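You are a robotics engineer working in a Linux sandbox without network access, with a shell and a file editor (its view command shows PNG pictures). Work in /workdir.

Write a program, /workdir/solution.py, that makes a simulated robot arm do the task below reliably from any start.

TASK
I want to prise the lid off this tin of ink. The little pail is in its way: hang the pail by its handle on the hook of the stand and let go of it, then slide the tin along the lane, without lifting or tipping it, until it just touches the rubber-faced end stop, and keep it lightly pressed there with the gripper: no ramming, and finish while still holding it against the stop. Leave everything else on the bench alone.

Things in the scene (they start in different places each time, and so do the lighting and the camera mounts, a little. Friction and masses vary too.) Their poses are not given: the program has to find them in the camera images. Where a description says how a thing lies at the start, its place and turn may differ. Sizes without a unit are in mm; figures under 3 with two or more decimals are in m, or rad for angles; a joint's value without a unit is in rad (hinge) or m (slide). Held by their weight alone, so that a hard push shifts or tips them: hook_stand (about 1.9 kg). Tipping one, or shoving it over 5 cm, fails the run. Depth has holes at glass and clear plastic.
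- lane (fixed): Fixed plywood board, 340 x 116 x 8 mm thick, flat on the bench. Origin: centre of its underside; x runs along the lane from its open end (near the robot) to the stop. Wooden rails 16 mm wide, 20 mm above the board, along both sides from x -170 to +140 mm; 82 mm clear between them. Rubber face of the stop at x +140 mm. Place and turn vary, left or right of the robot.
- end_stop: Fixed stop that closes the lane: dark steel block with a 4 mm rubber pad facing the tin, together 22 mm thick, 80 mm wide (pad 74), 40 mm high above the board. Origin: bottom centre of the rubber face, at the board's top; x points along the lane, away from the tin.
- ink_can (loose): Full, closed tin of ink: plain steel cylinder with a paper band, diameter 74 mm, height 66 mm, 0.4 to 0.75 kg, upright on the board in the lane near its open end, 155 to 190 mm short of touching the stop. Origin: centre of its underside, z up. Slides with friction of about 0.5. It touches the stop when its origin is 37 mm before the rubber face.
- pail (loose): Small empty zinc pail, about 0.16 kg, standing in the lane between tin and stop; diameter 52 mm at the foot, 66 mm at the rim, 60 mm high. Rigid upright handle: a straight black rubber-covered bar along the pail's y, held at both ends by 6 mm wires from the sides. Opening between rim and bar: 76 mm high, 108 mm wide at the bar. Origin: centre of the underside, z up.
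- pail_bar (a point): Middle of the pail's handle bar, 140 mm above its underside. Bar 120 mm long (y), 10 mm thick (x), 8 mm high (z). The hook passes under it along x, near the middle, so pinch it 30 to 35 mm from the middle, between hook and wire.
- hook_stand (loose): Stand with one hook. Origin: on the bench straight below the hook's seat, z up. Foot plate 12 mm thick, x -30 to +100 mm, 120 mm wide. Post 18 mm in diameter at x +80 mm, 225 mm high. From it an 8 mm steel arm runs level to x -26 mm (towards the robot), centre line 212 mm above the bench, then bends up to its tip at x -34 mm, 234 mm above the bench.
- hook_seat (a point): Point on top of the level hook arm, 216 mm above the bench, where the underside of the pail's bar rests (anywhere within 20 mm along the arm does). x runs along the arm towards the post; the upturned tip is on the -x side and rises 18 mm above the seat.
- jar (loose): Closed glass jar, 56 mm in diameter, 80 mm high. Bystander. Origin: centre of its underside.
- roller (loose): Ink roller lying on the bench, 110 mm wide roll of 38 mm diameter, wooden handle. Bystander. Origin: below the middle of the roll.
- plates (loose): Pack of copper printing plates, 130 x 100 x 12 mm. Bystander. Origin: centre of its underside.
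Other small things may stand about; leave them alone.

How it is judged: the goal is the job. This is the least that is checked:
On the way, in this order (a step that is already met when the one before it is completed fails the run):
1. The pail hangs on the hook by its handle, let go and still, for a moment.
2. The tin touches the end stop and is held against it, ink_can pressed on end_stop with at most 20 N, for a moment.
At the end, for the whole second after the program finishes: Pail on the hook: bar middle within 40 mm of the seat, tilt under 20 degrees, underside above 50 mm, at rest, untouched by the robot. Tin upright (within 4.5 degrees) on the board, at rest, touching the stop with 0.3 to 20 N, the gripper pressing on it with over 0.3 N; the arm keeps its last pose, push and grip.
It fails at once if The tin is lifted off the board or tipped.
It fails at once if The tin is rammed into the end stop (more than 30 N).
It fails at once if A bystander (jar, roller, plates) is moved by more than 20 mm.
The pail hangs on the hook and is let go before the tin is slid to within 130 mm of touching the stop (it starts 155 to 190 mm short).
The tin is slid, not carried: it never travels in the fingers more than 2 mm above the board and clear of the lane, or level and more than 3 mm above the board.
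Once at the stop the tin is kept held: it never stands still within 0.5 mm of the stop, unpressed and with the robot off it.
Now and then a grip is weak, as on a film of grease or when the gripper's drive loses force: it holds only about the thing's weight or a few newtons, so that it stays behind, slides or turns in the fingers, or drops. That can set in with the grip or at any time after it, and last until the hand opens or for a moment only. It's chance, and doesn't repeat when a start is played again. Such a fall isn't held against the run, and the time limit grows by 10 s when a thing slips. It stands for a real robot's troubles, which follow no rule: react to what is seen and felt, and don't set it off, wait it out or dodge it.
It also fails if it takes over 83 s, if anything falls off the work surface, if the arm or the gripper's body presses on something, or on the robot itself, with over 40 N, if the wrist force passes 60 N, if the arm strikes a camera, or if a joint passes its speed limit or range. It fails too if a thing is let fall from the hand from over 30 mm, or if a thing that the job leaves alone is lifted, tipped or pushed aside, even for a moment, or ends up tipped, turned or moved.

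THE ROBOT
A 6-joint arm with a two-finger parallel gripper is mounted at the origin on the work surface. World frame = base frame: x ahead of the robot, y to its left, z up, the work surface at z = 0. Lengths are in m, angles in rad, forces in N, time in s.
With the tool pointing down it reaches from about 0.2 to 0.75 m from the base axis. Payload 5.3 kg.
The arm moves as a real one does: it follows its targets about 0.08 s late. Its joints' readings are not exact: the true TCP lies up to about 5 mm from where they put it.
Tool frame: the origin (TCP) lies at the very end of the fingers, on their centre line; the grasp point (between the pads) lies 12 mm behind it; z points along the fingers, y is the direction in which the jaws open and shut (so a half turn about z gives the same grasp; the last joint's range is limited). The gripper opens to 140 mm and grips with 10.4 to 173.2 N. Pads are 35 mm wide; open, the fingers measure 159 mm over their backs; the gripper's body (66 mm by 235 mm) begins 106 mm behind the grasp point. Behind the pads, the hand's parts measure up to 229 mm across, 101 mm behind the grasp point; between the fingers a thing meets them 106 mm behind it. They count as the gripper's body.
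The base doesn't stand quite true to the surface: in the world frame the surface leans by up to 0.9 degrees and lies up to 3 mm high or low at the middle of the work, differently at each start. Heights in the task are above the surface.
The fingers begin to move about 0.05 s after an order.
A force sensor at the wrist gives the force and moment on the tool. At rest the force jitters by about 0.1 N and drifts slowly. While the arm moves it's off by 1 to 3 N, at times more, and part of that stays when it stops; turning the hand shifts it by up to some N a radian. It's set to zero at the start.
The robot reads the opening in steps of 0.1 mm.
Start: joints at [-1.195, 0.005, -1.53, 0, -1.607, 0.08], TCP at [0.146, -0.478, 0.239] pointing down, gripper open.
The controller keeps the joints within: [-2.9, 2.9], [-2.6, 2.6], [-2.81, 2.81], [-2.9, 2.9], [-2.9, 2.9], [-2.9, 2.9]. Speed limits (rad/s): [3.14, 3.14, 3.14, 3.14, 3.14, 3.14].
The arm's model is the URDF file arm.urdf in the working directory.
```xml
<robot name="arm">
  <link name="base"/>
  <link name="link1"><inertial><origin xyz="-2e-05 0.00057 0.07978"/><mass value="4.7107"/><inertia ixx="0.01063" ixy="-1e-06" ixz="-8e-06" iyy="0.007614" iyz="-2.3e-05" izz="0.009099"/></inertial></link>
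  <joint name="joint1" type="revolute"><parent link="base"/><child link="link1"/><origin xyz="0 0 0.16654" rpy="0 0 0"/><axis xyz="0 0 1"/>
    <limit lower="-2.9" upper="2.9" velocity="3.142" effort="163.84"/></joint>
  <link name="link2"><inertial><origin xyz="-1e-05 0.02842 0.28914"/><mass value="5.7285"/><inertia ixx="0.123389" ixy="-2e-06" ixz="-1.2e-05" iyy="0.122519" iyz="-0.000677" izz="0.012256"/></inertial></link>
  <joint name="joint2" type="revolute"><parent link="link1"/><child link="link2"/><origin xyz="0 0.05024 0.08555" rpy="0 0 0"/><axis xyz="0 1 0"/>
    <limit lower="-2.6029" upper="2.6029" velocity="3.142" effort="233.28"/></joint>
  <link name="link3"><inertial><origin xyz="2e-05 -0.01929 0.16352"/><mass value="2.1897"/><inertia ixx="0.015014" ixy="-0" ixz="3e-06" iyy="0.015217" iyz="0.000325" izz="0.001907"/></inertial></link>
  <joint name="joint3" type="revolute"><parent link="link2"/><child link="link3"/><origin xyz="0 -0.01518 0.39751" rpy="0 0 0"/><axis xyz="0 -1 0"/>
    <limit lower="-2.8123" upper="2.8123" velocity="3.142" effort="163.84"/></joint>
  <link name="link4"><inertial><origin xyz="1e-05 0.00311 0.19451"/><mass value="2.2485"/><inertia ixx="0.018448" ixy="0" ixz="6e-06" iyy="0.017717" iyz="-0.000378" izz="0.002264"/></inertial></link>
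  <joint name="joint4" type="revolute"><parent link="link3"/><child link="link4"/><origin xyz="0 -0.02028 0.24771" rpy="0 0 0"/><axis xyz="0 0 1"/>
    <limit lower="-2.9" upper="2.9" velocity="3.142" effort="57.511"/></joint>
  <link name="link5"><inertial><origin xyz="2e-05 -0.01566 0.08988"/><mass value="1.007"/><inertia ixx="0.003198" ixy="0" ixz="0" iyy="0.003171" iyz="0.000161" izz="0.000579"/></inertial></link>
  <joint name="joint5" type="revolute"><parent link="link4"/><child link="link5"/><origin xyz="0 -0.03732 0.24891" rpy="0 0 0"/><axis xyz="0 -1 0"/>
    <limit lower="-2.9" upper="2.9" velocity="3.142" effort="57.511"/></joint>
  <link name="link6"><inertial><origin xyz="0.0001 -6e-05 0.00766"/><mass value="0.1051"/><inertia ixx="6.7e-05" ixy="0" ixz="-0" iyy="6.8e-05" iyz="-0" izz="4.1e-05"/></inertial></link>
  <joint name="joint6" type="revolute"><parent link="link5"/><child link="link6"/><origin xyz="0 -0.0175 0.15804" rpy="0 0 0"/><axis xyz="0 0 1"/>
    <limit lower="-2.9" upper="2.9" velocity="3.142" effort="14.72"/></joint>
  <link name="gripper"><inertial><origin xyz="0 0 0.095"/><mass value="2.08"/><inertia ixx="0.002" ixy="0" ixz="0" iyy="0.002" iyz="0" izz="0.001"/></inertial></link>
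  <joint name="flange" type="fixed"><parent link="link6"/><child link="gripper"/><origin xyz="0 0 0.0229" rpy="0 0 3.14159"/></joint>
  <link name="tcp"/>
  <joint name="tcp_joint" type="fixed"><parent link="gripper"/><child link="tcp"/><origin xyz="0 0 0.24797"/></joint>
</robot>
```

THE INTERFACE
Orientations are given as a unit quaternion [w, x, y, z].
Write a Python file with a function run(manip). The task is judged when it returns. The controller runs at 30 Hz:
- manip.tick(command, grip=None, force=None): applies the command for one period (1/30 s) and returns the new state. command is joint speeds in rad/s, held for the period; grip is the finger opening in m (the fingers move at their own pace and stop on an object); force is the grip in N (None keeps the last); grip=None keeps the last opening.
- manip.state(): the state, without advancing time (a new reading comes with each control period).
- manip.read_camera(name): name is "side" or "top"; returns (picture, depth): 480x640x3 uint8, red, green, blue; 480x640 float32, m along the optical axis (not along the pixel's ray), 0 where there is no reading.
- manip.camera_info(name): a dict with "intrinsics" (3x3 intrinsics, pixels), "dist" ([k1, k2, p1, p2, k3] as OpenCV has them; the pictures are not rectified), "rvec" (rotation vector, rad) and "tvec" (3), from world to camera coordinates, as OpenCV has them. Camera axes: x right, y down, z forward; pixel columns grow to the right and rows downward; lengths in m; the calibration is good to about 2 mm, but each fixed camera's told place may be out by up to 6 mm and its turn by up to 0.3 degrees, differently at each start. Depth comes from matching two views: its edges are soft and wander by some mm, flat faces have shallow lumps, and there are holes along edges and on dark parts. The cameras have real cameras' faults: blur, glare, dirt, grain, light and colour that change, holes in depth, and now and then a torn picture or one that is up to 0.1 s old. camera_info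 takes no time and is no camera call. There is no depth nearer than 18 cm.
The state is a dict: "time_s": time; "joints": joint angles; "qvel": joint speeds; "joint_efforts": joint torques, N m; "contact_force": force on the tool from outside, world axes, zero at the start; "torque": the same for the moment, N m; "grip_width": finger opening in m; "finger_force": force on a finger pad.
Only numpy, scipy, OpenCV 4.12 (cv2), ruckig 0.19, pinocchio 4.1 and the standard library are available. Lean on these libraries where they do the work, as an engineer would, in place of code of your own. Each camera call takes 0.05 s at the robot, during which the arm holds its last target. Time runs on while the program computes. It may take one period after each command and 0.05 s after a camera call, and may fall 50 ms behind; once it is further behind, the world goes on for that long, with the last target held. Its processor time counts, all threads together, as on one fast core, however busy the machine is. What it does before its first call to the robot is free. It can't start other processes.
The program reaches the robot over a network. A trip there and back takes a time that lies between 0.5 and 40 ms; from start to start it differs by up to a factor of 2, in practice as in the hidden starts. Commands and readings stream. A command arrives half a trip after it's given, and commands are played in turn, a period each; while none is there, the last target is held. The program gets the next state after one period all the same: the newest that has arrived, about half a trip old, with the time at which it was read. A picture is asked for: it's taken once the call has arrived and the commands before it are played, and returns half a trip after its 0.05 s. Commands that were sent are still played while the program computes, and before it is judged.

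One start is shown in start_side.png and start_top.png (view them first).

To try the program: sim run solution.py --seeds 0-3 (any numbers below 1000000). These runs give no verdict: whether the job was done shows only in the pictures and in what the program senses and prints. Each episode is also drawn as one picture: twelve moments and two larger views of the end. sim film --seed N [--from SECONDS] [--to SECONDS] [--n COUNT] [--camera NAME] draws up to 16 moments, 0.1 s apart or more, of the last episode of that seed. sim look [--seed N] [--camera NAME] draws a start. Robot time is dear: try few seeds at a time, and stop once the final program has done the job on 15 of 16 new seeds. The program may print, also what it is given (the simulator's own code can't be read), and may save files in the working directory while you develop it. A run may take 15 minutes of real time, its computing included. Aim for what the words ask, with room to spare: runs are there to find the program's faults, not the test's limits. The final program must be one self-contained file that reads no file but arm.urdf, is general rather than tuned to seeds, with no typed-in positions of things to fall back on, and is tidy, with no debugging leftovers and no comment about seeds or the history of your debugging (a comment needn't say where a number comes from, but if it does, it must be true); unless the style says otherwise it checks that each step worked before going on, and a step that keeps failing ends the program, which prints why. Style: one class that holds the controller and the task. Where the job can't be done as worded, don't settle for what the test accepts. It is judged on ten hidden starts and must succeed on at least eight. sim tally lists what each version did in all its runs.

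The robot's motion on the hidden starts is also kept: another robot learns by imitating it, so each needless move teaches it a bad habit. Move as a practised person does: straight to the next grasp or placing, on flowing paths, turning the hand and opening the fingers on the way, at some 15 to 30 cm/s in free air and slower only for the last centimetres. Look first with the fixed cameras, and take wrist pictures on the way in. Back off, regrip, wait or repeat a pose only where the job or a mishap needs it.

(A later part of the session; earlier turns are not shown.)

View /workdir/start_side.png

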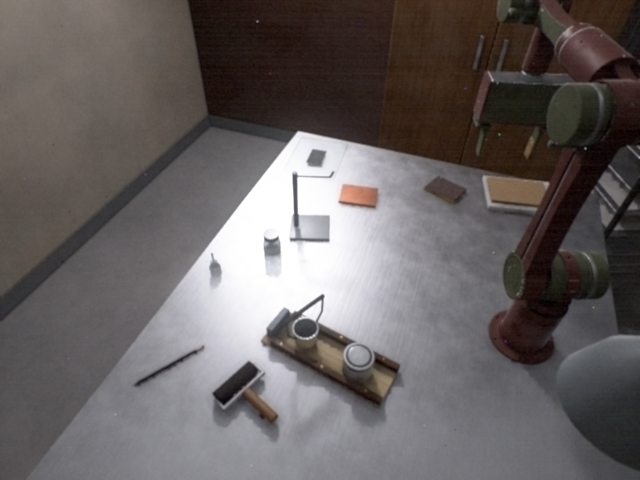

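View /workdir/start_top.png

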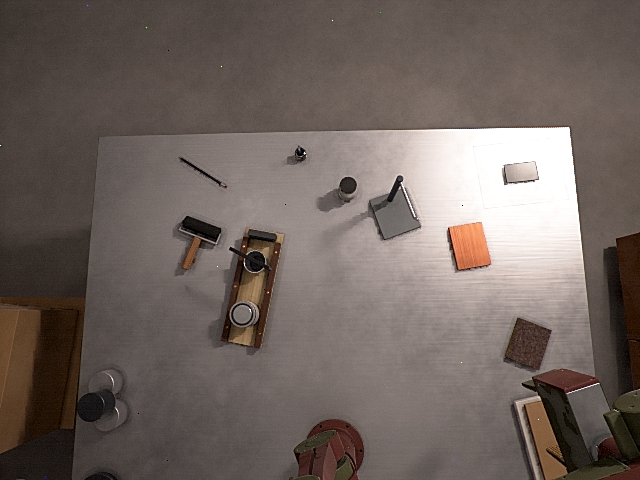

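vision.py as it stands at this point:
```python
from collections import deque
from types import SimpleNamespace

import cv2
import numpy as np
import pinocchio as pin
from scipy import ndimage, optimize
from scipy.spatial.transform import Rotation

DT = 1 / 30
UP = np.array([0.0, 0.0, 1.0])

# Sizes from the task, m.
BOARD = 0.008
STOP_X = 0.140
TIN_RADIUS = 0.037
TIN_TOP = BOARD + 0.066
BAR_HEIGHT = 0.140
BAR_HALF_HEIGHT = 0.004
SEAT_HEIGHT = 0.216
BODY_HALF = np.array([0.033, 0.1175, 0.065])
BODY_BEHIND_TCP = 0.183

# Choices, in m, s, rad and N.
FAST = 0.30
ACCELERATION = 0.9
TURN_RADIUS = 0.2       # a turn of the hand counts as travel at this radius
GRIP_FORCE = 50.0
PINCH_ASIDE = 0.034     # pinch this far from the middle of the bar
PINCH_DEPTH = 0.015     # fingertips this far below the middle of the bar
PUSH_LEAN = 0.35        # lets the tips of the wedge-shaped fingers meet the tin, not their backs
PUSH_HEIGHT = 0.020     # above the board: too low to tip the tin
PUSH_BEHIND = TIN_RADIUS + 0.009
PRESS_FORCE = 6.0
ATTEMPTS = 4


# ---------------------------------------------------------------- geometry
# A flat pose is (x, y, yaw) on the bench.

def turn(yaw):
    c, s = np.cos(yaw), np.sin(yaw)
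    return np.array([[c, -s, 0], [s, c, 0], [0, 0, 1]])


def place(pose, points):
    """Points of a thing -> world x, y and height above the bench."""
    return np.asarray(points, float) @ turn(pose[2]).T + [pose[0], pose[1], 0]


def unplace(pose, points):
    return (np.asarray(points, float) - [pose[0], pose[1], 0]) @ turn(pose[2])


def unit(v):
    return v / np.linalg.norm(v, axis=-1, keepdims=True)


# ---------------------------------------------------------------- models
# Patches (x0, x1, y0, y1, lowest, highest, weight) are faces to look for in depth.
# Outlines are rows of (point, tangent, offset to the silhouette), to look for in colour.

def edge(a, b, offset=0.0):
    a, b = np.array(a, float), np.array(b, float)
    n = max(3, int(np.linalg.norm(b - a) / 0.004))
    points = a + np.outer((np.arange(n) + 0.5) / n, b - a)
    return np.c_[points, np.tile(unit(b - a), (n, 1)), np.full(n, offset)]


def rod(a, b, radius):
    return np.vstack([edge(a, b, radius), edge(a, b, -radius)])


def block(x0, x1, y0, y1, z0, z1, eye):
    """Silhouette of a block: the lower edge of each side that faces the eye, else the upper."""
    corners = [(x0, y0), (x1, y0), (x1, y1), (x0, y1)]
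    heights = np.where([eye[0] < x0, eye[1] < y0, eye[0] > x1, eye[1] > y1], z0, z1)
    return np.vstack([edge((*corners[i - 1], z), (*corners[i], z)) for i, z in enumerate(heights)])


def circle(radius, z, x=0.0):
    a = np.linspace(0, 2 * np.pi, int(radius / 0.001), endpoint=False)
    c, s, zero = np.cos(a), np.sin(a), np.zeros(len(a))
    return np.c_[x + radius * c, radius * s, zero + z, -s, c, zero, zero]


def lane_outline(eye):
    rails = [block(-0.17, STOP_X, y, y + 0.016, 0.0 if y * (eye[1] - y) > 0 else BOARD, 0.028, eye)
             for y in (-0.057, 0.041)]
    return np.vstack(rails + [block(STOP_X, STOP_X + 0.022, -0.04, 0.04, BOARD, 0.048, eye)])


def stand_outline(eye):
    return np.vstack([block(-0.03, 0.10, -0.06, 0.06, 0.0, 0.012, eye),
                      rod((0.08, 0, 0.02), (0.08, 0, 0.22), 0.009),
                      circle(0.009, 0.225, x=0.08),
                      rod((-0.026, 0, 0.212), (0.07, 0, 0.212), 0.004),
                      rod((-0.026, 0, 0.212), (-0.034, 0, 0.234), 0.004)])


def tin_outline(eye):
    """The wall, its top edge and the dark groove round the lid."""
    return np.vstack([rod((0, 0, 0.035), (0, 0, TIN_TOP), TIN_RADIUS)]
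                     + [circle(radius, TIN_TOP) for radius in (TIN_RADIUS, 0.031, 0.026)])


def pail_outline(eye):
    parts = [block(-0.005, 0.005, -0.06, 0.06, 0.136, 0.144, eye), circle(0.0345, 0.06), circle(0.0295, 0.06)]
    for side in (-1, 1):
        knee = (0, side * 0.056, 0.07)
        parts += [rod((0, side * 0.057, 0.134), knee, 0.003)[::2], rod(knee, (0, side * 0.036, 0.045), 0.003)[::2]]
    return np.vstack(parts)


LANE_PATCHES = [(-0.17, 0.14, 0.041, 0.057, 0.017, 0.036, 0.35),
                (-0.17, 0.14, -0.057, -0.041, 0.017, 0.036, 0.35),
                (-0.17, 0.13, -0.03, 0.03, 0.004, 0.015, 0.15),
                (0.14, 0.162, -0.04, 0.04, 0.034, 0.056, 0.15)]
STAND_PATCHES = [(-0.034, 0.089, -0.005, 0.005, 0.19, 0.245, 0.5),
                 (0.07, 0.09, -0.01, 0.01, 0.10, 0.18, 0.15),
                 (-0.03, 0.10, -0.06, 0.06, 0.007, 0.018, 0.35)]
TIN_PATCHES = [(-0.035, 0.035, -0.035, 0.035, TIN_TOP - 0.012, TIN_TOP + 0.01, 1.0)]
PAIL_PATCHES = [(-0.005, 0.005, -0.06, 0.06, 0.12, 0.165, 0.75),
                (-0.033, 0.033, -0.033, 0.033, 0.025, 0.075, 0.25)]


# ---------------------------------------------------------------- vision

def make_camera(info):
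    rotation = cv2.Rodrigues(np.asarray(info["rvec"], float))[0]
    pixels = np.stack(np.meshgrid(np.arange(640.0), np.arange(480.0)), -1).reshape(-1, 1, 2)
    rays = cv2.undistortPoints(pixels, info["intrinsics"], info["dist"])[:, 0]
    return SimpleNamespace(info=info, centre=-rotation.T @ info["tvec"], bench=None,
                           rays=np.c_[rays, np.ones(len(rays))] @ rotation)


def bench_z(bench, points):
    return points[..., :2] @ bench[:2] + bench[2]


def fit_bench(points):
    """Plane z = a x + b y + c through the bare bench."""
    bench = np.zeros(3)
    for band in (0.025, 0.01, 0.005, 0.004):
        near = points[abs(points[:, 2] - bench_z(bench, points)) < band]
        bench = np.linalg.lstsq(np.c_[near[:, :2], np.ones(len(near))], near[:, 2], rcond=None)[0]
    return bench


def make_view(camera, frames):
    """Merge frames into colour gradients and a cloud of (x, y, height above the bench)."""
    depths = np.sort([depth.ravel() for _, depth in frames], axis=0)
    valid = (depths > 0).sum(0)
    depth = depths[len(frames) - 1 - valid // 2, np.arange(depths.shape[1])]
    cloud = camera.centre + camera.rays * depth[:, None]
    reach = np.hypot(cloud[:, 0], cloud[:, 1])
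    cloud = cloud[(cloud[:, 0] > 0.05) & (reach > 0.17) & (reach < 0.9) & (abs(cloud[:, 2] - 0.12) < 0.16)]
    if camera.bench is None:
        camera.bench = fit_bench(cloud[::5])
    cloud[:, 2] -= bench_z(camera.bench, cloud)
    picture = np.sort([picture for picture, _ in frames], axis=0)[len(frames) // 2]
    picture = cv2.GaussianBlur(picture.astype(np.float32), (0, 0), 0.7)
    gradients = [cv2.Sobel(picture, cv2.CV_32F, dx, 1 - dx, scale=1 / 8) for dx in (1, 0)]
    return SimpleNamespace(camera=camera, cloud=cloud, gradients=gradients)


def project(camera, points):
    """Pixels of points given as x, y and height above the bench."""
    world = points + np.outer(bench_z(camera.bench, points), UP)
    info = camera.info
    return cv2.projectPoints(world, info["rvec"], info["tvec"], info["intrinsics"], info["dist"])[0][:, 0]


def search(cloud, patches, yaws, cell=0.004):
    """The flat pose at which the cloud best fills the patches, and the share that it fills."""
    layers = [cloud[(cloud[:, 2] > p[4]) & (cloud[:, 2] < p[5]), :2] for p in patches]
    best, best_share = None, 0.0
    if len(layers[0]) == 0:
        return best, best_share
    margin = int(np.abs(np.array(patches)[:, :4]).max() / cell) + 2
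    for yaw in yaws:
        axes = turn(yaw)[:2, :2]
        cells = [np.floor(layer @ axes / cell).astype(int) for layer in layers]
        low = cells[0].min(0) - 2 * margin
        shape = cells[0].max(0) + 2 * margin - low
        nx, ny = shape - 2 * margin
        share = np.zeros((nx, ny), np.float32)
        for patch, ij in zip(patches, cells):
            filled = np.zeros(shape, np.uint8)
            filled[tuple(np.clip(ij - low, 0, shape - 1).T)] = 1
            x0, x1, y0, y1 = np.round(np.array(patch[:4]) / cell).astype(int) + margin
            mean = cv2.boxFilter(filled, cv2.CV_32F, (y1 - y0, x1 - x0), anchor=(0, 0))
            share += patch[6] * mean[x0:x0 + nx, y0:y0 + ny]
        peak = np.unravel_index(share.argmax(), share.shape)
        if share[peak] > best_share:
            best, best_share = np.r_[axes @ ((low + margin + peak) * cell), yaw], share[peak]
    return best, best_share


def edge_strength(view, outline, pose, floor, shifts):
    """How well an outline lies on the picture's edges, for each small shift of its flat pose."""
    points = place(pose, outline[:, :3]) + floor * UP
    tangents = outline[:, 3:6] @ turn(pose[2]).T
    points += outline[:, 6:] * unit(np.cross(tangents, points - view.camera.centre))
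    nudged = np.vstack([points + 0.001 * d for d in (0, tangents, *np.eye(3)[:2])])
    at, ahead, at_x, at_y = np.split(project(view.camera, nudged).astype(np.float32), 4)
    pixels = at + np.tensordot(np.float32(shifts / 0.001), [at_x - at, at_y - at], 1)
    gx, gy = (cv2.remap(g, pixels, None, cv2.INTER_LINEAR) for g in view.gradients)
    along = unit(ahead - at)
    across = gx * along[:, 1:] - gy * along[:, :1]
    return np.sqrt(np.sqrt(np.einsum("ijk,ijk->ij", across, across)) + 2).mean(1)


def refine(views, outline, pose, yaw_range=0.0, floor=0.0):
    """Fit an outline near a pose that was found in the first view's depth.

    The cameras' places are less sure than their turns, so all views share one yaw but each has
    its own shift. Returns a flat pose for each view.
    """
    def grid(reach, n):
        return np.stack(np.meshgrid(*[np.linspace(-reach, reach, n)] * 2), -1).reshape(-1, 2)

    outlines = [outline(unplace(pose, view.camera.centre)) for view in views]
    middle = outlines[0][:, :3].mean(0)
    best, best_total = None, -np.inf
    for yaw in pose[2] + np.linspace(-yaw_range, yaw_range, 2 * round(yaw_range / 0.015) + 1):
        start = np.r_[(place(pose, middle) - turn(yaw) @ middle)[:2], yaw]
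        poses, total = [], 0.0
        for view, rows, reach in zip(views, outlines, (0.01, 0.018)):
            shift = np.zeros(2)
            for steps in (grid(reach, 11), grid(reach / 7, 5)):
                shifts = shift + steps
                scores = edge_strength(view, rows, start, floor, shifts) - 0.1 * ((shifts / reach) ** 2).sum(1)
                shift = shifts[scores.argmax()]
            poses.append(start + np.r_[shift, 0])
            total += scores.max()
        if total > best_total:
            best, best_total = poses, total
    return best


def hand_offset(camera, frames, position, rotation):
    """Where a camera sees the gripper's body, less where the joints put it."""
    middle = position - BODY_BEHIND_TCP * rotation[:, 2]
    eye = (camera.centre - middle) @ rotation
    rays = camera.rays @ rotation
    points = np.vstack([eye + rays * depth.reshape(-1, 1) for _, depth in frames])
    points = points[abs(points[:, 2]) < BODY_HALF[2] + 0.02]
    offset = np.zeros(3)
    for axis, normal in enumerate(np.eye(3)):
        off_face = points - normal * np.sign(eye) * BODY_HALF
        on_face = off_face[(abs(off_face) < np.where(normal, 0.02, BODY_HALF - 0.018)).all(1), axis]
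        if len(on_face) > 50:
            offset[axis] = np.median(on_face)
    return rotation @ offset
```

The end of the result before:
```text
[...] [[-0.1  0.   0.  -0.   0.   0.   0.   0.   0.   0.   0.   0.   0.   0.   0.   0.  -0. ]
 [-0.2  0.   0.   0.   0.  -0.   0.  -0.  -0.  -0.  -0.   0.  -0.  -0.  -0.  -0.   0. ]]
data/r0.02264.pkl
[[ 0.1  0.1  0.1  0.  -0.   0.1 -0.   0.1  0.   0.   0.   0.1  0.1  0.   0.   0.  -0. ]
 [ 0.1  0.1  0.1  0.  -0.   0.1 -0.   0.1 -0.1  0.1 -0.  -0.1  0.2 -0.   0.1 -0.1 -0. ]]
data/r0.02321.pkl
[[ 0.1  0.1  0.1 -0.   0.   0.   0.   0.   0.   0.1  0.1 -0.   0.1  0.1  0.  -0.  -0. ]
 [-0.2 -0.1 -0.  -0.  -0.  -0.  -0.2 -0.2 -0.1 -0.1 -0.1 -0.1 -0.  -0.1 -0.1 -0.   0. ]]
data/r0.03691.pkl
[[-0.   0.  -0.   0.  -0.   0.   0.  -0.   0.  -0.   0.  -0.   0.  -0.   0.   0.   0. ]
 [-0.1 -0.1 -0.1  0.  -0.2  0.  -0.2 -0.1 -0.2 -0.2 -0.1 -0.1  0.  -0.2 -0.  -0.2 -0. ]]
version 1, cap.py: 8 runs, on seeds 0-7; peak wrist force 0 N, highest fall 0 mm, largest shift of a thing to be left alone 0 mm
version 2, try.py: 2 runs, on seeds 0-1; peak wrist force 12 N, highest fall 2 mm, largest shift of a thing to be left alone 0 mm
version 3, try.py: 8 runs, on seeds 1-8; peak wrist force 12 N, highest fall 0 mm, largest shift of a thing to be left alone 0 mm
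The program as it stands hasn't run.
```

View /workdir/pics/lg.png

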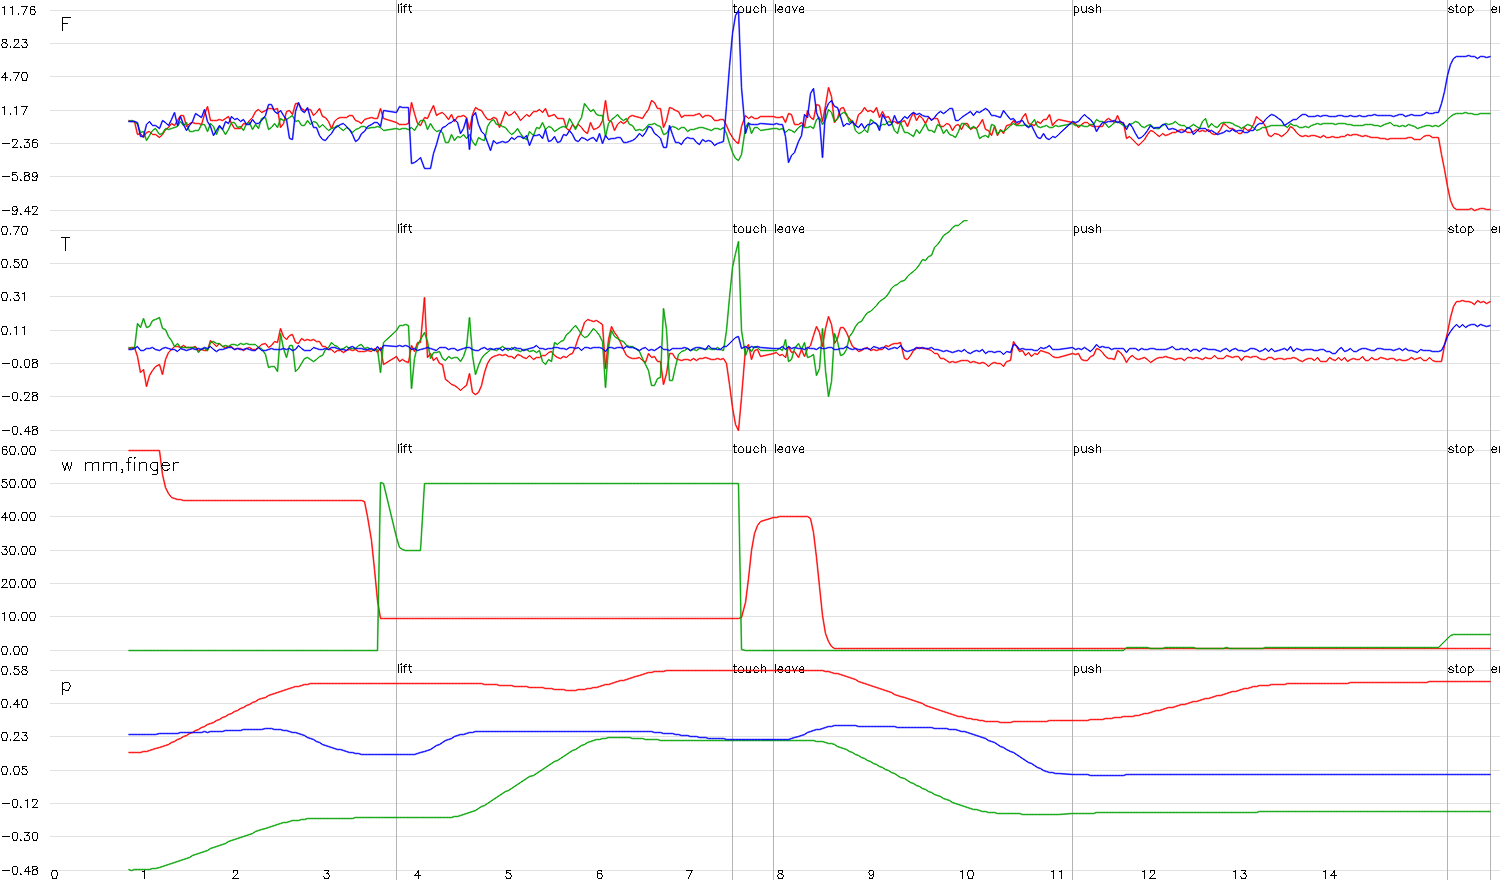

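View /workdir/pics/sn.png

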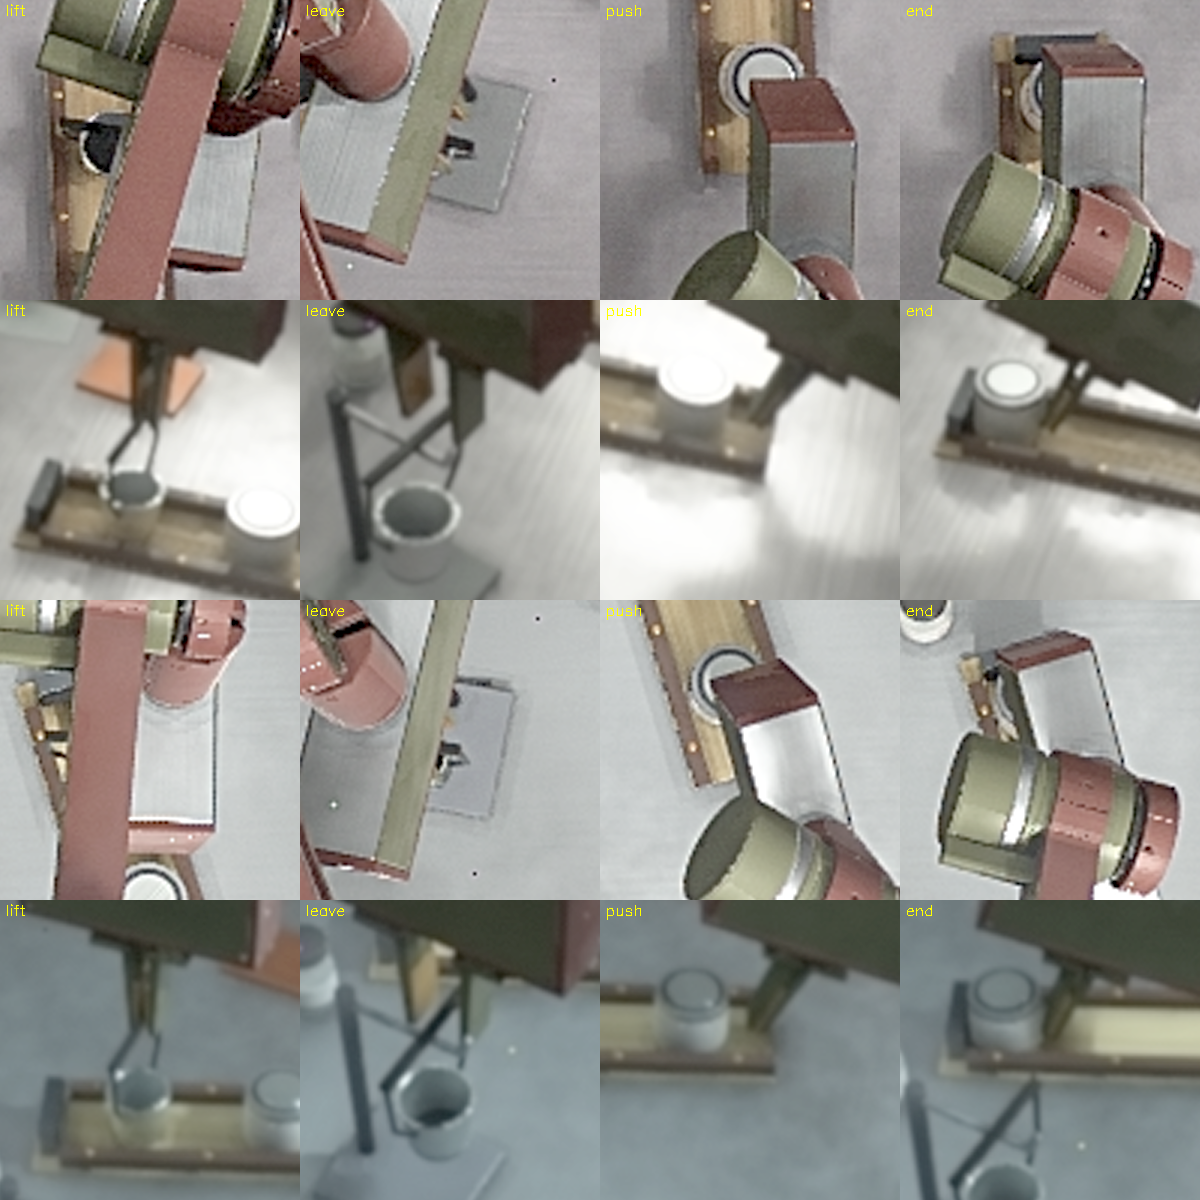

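```bash
cd /workdir; cat > drop.py <<'E'

import pickle
def run(manip):
    j=InkTinJob(manip);j.mark=lambda *a:None
    P=[];pc=j.pictures
    def pictures(n,c):
        P.append((n,pc(n,c)));return P[-1][1]
    j.pictures=pictures
    j.survey();j.pinch_bar()
    key=abs(j.cameras['top'].info['tvec'][0])
    n={'0.01386':9,'0.02321':22,'0.00080':40,'0.00250':70,'0.00429':14,'0.00913':35}['%.5f'%key]
    st=j.step;c=[0]
    def step(*a):
        c[0]+=1
        if c[0]==n:j.opening=.02
        st(*a)
    j.step=step
    try:j.carry_to_hook()
    except RuntimeError as e:print(e)
    az=np.clip(np.arctan2(j.position[1],j.position[0])-.7,-1.2,-.45)
    j.move([via([*j.position[:2],.3],j.rotation,blend=.03),via([.42*np.cos(az),.42*np.sin(az),.3],j.rotation)])
    j.hold(5);j.pictures('top',5);j.pictures('side',3)
    pickle.dump((P,{c:(v.info,v.bench) for c,v in j.cameras.items()},{k:getattr(j,k) for k in 'lane stand tin pail shift bench joints'.split()}),open('data/d%.5f.pkl'%key,'wb'))
E
cat vision.py ctl.py drop.py > try.py; sim run try.py --seeds 0,1,2,3,5,7 | grep -v drawn
cat > dv.py <<'E'
from vision import *
import pickle,glob
r=[]
for f in sorted(glob.glob('data/d*.pkl')):
    P,C,J=pickle.load(open(f,'rb'));print(f)
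    cam=make_camera(C['top'][0]);im,dep=P[2][1][0]
    h=(cam.centre+cam.rays*dep.reshape(-1,1));h=(h[:,2]-bench_z(C['top'][1],h)).reshape(480,640)
    h=cv2.applyColorMap(np.clip((h+.005)/.1*255,0,255).astype(np.uint8),cv2.COLORMAP_TURBO);h[dep==0]=0
    r.append(np.hstack([im[140:360,180:460,::-1],h[140:360,180:460],P[3][1][0][0][180:400,190:470,::-1]]))
cv2.imwrite('pics/z.png',cv2.resize(np.vstack([np.hstack(r[i:i+2]) for i in (0,2,4)]),None,fx=1.18,fy=1.18))
E
python3 dv.py
```

View /workdir/pics/z.png

```text
seed 0: ran (9.81 s, 0.44 s of it while the program computed)
  peaks (forces smoothed over 0.04 s; joint_speed as a share of its limit): {'wrist_N': 4.41, 'joint_speed': 0.27}
  printed:
    touch 50.95803143124131
    the pail slipped out of the fingers
seed 1: ran (8.85 s, 0.46 s of it while the program computed)
  peaks (forces smoothed over 0.04 s; joint_speed as a share of its limit): {'wrist_N': 4.31, 'joint_speed': 0.26}
  printed:
    touch 4.625799580914358
    the pail slipped out of the fingers
seed 2: ran (9.57 s, 0.39 s of it while the program computed)
  peaks (forces smoothed over 0.04 s; joint_speed as a share of its limit): {'wrist_N': 4.05, 'joint_speed': 0.26}
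  printed:
    touch 57.75466964195633
    the pail slipped out of the fingers
seed 3: ran (8.79 s, 0.33 s of it while the program computed)
  peaks (forces smoothed over 0.04 s; joint_speed as a share of its limit): {'wrist_N': 4.12, 'joint_speed': 0.29}
  printed:
    touch 49.716794866230956
    the pail slipped out of the fingers
seed 5: ran (10.24 s, 0.38 s of it while the program computed)
  peaks (forces smoothed over 0.04 s; joint_speed as a share of its limit): {'wrist_N': 4.42, 'joint_speed': 0.29}
  printed:
    touch 50.172877596656065
    the pail slipped out of the fingers
seed 7: ran (8.31 s, 0.36 s of it while the program computed)
  peaks (forces smoothed over 0.04 s; joint_speed as a share of its limit): {'wrist_N': 4.23, 'joint_speed': 0.22}
  printed:
    touch 30.5795726446364
    the pail slipped out of the fingers
6 run
data/d0.00080.pkl
data/d0.00250.pkl
data/d0.00429.pkl
data/d0.00913.pkl
data/d0.01386.pkl
data/d0.02321.pkl
```

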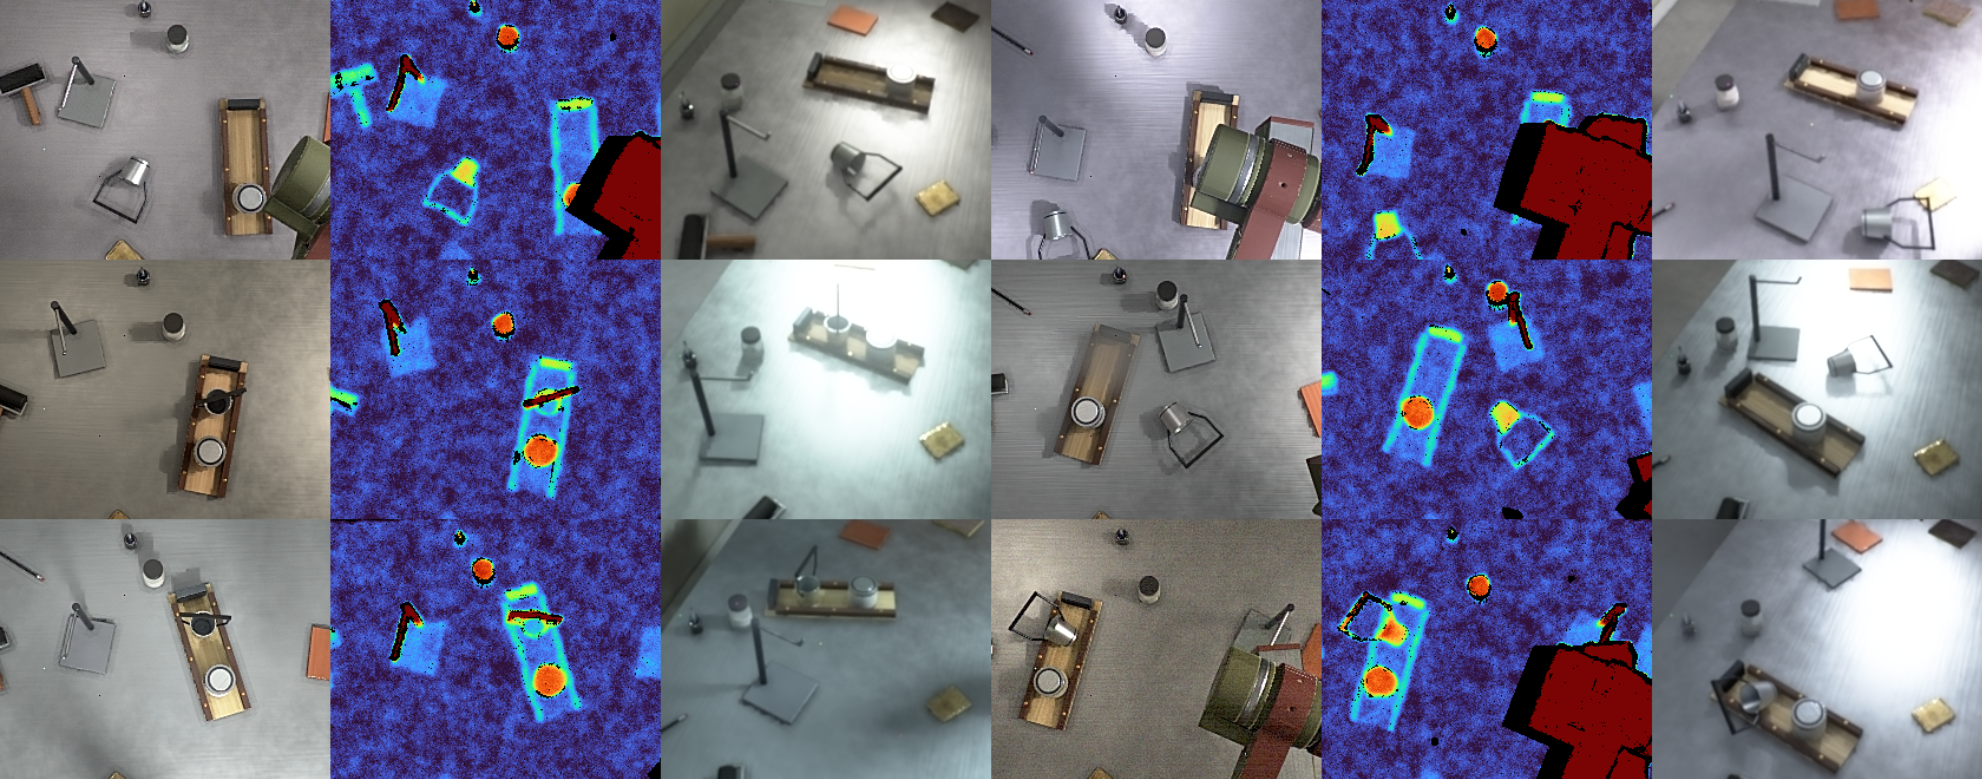

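```bash
cd /workdir; python3 - <<'E'
s=open('vision.py').read()
s=s.replace('''def edge_strength(view, outline, pose, floor, shifts):
    """How well an outline lies on the picture's edges, for each small shift of its flat pose."""
    points = place(pose, outline[:, :3]) + floor * UP
    tangents = outline[:, 3:6] @ turn(pose[2]).T
''','''def edge_strength(view, outline, origin, rotation, shifts):
    """How well an outline lies on the picture's edges, for each small level shift of its pose."""
    points = outline[:, :3] @ rotation.T + origin
    tangents = outline[:, 3:6] @ rotation.T
''').replace('''                scores = edge_strength(view, rows, start, floor, shifts) - 0.1 * ((shifts / reach) ** 2).sum(1)
''','''                scores = edge_strength(view, rows, place(start, floor * UP), turn(yaw), shifts)
                scores -= 0.1 * ((shifts / reach) ** 2).sum(1)
''').replace("from scipy.spatial.transform","from scipy.spatial import cKDTree\nfrom scipy.spatial.transform")
a=s.index('def pail_outline');b=s.index('LANE_PATCHES =')
s=s[:a]+'''HANDLE = [(0, -0.036, 0.045), (0, -0.056, 0.07), (0, -0.057, BAR_HEIGHT),
          (0, 0.057, BAR_HEIGHT), (0, 0.056, 0.07), (0, 0.036, 0.045)]


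def pail_outline(eye):
    """The upright pail: bar, rim and, more thinly, the wires."""
    wires = [rod(HANDLE[i], HANDLE[i + 1], 0.003)[::2] for i in (0, 1, 3, 4)]
    return np.vstack(wires + [block(-0.005, 0.005, -0.06, 0.06, 0.136, 0.144, eye),
                              circle(0.0345, 0.06), circle(0.0295, 0.06)])


HANDLE_POINTS = np.vstack([edge(a, b) for a, b in zip(HANDLE, HANDLE[1:])])[:, :3]
WALL_POINTS = np.vstack([circle(0.026 + 0.007 * k, 0.06 * k) for k in np.linspace(0, 1, 11)]
                        + [circle(radius, 0.0) for radius in (0.006, 0.013, 0.02)])[:, :3]
FALLEN_OUTLINE = np.vstack([rod(HANDLE[i], HANDLE[i + 1], 0.005 if i == 2 else 0.003) for i in range(5)]
                           + [circle(0.033, 0.06), rod((0, 0, 0.01), (0, 0, 0.05), 0.0295)])

'''+s[b:]
s+='''

def fit_loose_pail(views, offsets, points):
    """Origin and rotation of the pail, however it lies, and its mean misfit to its depth points."""
    surface, seen = cKDTree(np.vstack([HANDLE_POINTS, WALL_POINTS])), cKDTree(points)
    sample = points[::len(points) // 120 + 1]
    pivot = 0.06 * UP

    def unpack(v):
        rotation = pin.exp3(v[3:] / 0.06)
        return v[:3] - rotation @ pivot, rotation

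    def gaps(v):
        origin, rotation = unpack(v)
        sunk = max(0.0, -(surface.data @ rotation[2]).min() - origin[2])
        return np.r_[surface.query((sample - origin) @ rotation)[0],
                     seen.query(HANDLE_POINTS @ rotation.T + origin)[0], [sunk] * 20]

    def mismatch(v):
        edges = [edge_strength(view, FALLEN_OUTLINE, *unpack(v), offset[None, :2])[0]
                 for view, offset in zip(views, offsets)]
        return 200 * gaps(v).mean() - edges[0] - 0.5 * edges[1]

    angles = [(heading, tilt, roll) for heading in range(0, 360, 20) for tilt in (0, 30, 60, 85)
              for roll in (0, 45, 90, 135)[:4 if tilt else 1]]
    starts = [np.r_[points.mean(0), 0.06 * r] for r in Rotation.from_euler("ZYZ", angles, degrees=True).as_rotvec()]
    starts.sort(key=lambda v: gaps(v).mean())
    v = min((optimize.least_squares(gaps, v, loss="soft_l1", f_scale=0.003, max_nfev=15) for v in starts[:10]),
            key=lambda fit: fit.cost).x
    v = min((optimize.minimize(mismatch, v, method="Nelder-Mead",
                               options={"initial_simplex": np.vstack([v, v + size * np.eye(6)]), "maxfev": 200})
             for size in (0.004, -0.004, 0.008)), key=lambda fit: fit.fun).x
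    return *unpack(v), gaps(v).mean()


def newcomer(cloud, scenery):
    """The largest pail-sized group of low points that are no part of the known scenery."""
    points = cloud[(cloud[:, 2] > 0.016) & (cloud[:, 2] < 0.18)]
    points = points[np.isinf(cKDTree(scenery).query(points, distance_upper_bound=0.009)[0])]
    if len(points) == 0:
        return points
    links = cKDTree(points).sparse_distance_matrix(cKDTree(points), 0.025)
    groups = csgraph.connected_components(links, directed=False)[1]
    middle = points[groups == np.bincount(groups).argmax()].mean(0)
    return points[np.linalg.norm(points - middle, axis=1) < 0.13]
'''
s=s.replace("from scipy.spatial import","from scipy.sparse import csgraph\nfrom scipy.spatial import")
s=s.replace("cKDTree(points), 0.025)",'cKDTree(points), 0.025, output_type="coo_matrix")')
open('vision.py','w').write(s)
E
cat > dv.py <<'E'
from vision import *
import pickle,glob,time
np.set_printoptions(precision=3,suppress=True)
r=[]
for f in sorted(glob.glob('data/d*.pkl')):
    P,C,J=pickle.load(open(f,'rb'))
    cams={c:make_camera(C[c][0]) for c in C};V=[make_view(cams[n],fr) for n,fr in P]
    cl=V[0].cloud;pail=J['pail']-J['shift'];l=unplace(pail,cl)
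    sc=cl[(cl[:,2]>.006)&~((abs(l[:,0])<.045)&(abs(l[:,1])<.085)&(cl[:,2]>.03))]
    a,b=refine(V[:2],lane_outline,J['lane']-J['shift'],.03)
    t=time.process_time();pts=newcomer(V[2].cloud,sc)
    off=[np.zeros(3),b-a];o,R,e=fit_loose_pail(V[2:],off,pts);print(f,len(pts),o,R[2],'bar',o+.14*R[:,2],round(e,4),time.process_time()-t,pail)
    ims=[]
    for v,(n,fr),d in zip(V[2:],P[2:],off):
        u=project(v.camera,np.vstack([HANDLE_POINTS,circle(.033,.06)[:,:3],circle(.026,0)[:,:3]])@R.T+o+d);m=u.mean(0);z=3.5
        im=cv2.warpAffine(fr[0][0][...,::-1].copy(),np.array([[z,0,150-z*m[0]],[0,z,150-z*m[1]]]),(300,300),flags=cv2.INTER_CUBIC)
        for q in np.round((u-m)*z+150).astype(int):cv2.circle(im,tuple(q.tolist()),1,(0,255,0),-1)
        ims.append(im)
    r.append(np.vstack(ims))
cv2.imwrite('pics/z.png',np.hstack(r))
E
OMP_NUM_THREADS=1 python3 dv.py
```

View /workdir/pics/z.png

```text
data/d0.00080.pkl 1288 [ 0.084 -0.555  0.041] [-0.986 -0.08  -0.146] bar [ 0.104 -0.692  0.021] 0.0119 0.70945919 [ 0.518 -0.171 -0.142]
data/d0.00250.pkl 1281 [ 0.201 -0.623  0.014] [-0.99  -0.084  0.115] bar [ 0.065 -0.652  0.03 ] 0.012 0.7111921840000002 [ 0.558 -0.138 -0.209]
data/d0.00429.pkl 440 [ 0.535 -0.108 -0.004] [ 0.002 -0.005  1.   ] bar [ 0.535 -0.109  0.136] 0.0076 0.6241577889999999 [ 0.533 -0.107  0.277]
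data/d0.00913.pkl 788 [ 0.527 -0.026  0.023] [0.998 0.007 0.058] bar [ 0.419 -0.115  0.031] 0.0059 0.6232701490000001 [0.603 0.136 0.045]
data/d0.01386.pkl 481 [ 0.627 -0.08  -0.004] [0.006 0.003 1.   ] bar [ 0.628 -0.08   0.136] 0.0072 0.6062753330000001 [ 0.628 -0.078 -0.06 ]
data/d0.02321.pkl 1391 [ 0.119 -0.743  0.035] [-0.995  0.086 -0.042] bar [ 0.091 -0.606  0.029] 0.0112 0.6792344510000001 [0.602 0.223 0.172]
```

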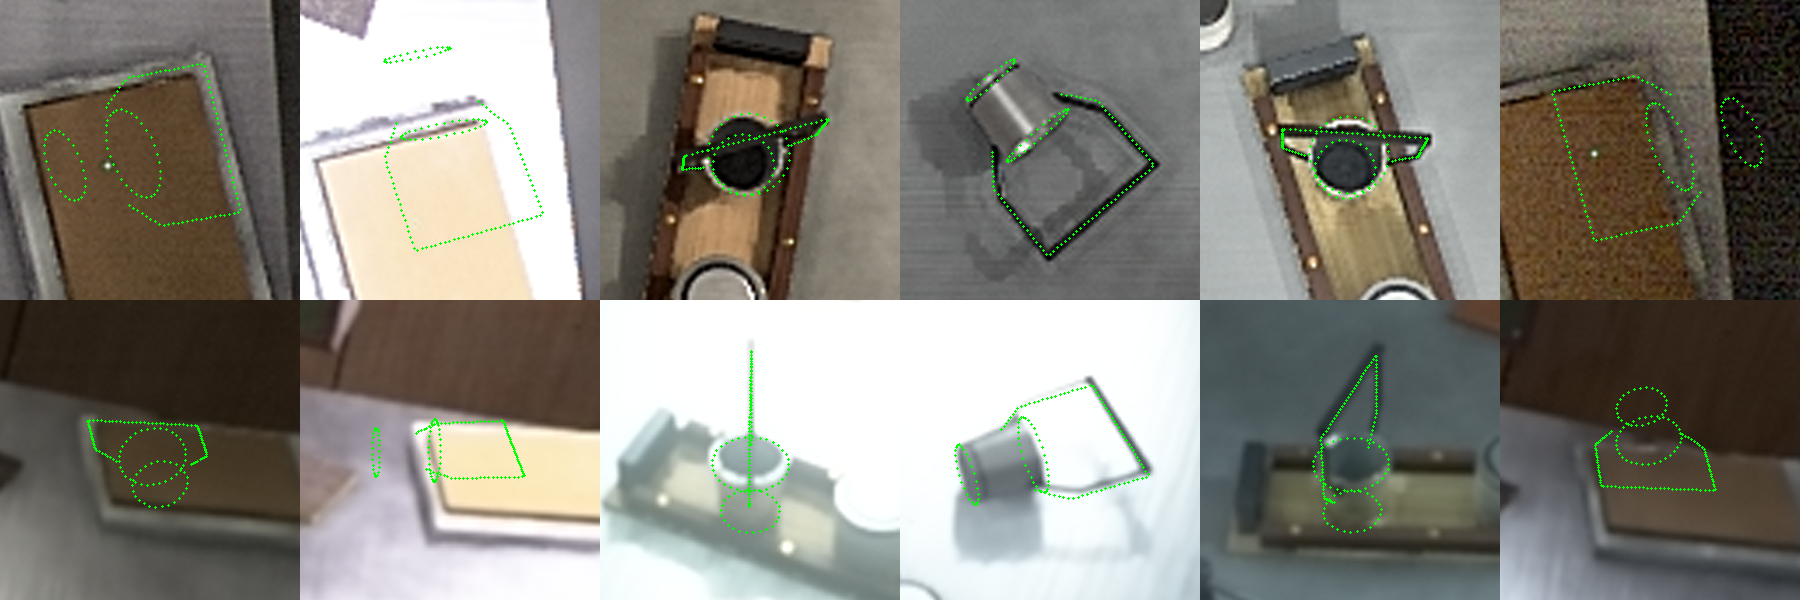

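```bash
cd /workdir; python3 - <<'E'
s=open('vision.py').read()
s=s.replace("return 200 * gaps(v).mean() - edges[0] - 0.5 * edges[1]","return 80 * gaps(v).mean() - sum(edges)")
a=s.index("    v = min((optimize.minimize(mismatch");b=s.index("    return *unpack")
s=s[:a]+'''    # Depth reads thin parts too low, so the fit to the edges starts from higher up.
    simplex = np.vstack([v, v + 0.005 * np.eye(6)])
    v = min((optimize.minimize(mismatch, v, method="Nelder-Mead",
                               options={"initial_simplex": simplex + [0, 0, rise, 0, 0, 0], "maxfev": 250})
             for rise in (0.0, 0.005, 0.01)), key=lambda fit: fit.fun).x
'''+s[b:]
open('vision.py','w').write(s)
t=open('dv.py').read()
t=t.replace("newcomer(V[2].cloud,sc)","newcomer(V[2].cloud[np.linalg.norm(V[2].cloud[:,:2]-[.5,.05],axis=1)<.4],sc)")
open('dv.py','w').write(t)
E
OMP_NUM_THREADS=1 python3 dv.py
```

View /workdir/pics/z.png

```text
data/d0.00080.pkl 789 [0.471 0.086 0.03 ] [0.998 0.017 0.057] bar [0.343 0.143 0.038] 0.0093 0.741042383 [ 0.518 -0.171 -0.142]
data/d0.00250.pkl 847 [0.361 0.251 0.028] [ 0.995 -0.056  0.081] bar [0.225 0.217 0.039] 0.0088 0.7245644479999998 [ 0.558 -0.138 -0.209]
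data/d0.00429.pkl 440 [ 0.533 -0.106 -0.   ] [ 0.008 -0.036  0.999] bar [ 0.536 -0.11   0.14 ] 0.0081 0.6874570439999999 [ 0.533 -0.107  0.277]
data/d0.00913.pkl 788 [ 0.528 -0.026  0.021] [0.993 0.073 0.095] bar [ 0.419 -0.114  0.035] 0.0069 0.7419745960000004 [0.603 0.136 0.045]
data/d0.01386.pkl 481 [ 0.627 -0.08   0.   ] [0.003 0.003 1.   ] bar [ 0.627 -0.079  0.14 ] 0.0077 0.6518382010000003 [ 0.628 -0.078 -0.06 ]
data/d0.02321.pkl 989 [0.573 0.213 0.05 ] [-0.908 -0.382  0.173] bar [0.654 0.324 0.074] 0.014 0.8074778120000001 [0.602 0.223 0.172]
```

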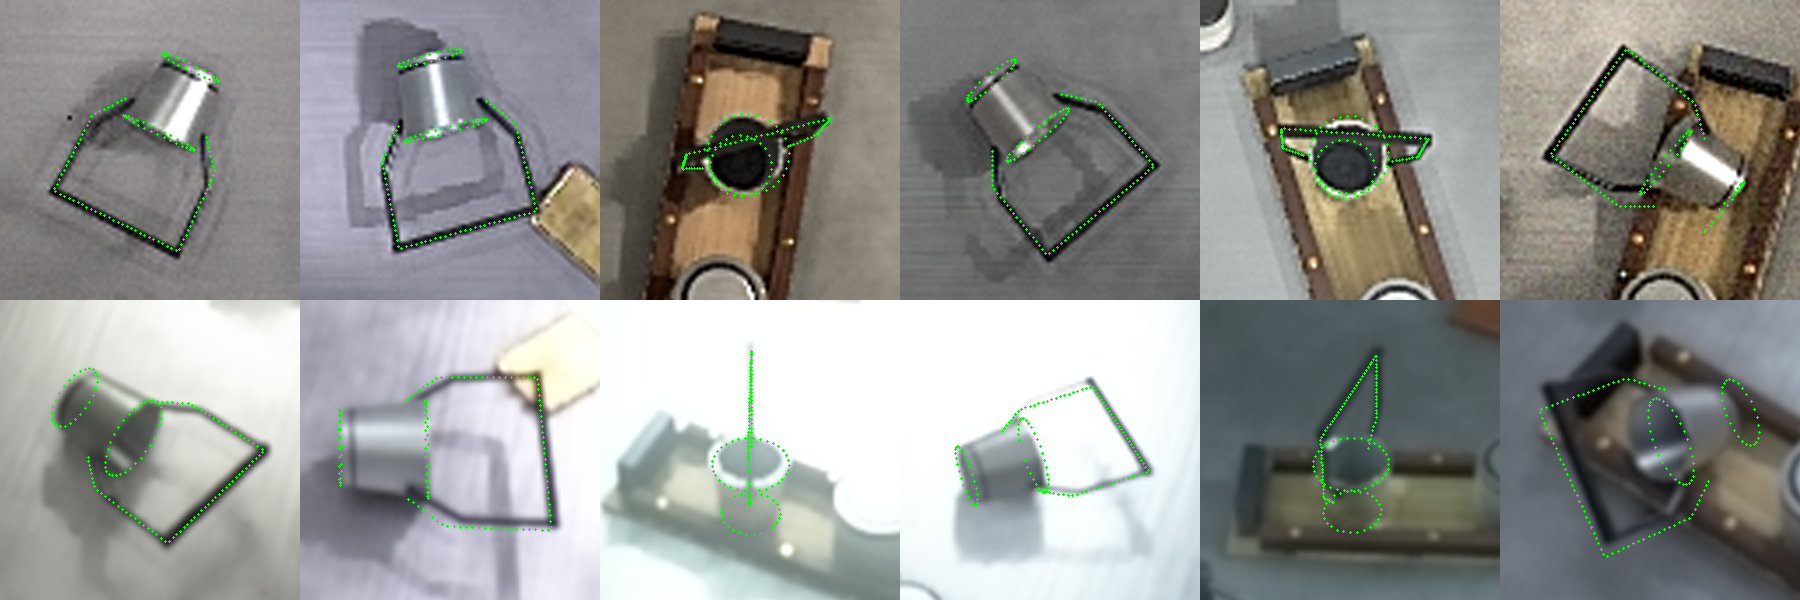

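```bash
cd /workdir; python3 - <<'E'
s=open('vision.py').read()
s=s.replace('''    cloud = cloud[(cloud[:, 0] > 0.05) & (reach > 0.17) & (reach < 0.9) & (abs(cloud[:, 2] - 0.12) < 0.16)]
''','''    nearest = cv2.erode(np.where(depth > 0, depth, np.inf).reshape(480, 640), np.ones((3, 3))).ravel()
    keep = (cloud[:, 0] > 0.05) & (reach > 0.15) & (reach < 0.9) & (abs(cloud[:, 2] - 0.12) < 0.16)
    cloud, unsmeared = cloud[keep], (depth - nearest < 0.009)[keep]
''').replace("cloud=cloud, gradients","cloud=cloud, unsmeared=cloud[unsmeared], gradients")
s=s.replace("cKDTree(points), 0.025,","cKDTree(points), 0.03,")
open('vision.py','w').write(s)
E
sed -i 's/V\[2\].cloud/V[2].unsmeared/g' dv.py; OMP_NUM_THREADS=1 python3 dv.py
```

View /workdir/pics/z.png

```text
data/d0.00080.pkl 617 [0.471 0.085 0.03 ] [-0.998 -0.007  0.056] bar [0.344 0.143 0.037] 0.0085 0.747191428 [ 0.518 -0.171 -0.142]
data/d0.00250.pkl 671 [0.361 0.251 0.03 ] [-0.996 -0.021  0.085] bar [0.226 0.216 0.042] 0.0108 0.7535446299999999 [ 0.558 -0.138 -0.209]
data/d0.00429.pkl 153 [ 0.533 -0.101  0.004] [ 0.    -0.026  1.   ] bar [ 0.534 -0.104  0.144] 0.0104 0.667226957 [ 0.533 -0.107  0.277]
data/d0.00913.pkl 594 [ 0.528 -0.026  0.025] [-0.994 -0.089  0.065] bar [ 0.419 -0.114  0.034] 0.0063 0.7585450619999996 [0.603 0.136 0.045]
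data/d0.01386.pkl 187 [ 0.623 -0.171  0.073] [-0.012  0.988  0.153] bar [ 0.63  -0.033  0.094] 0.0082 0.6789856509999996 [ 0.628 -0.078 -0.06 ]
data/d0.02321.pkl 533 [0.597 0.211 0.023] [-0.726 -0.475  0.497] bar [0.647 0.321 0.092] 0.0095 0.7226048880000002 [0.602 0.223 0.172]
```

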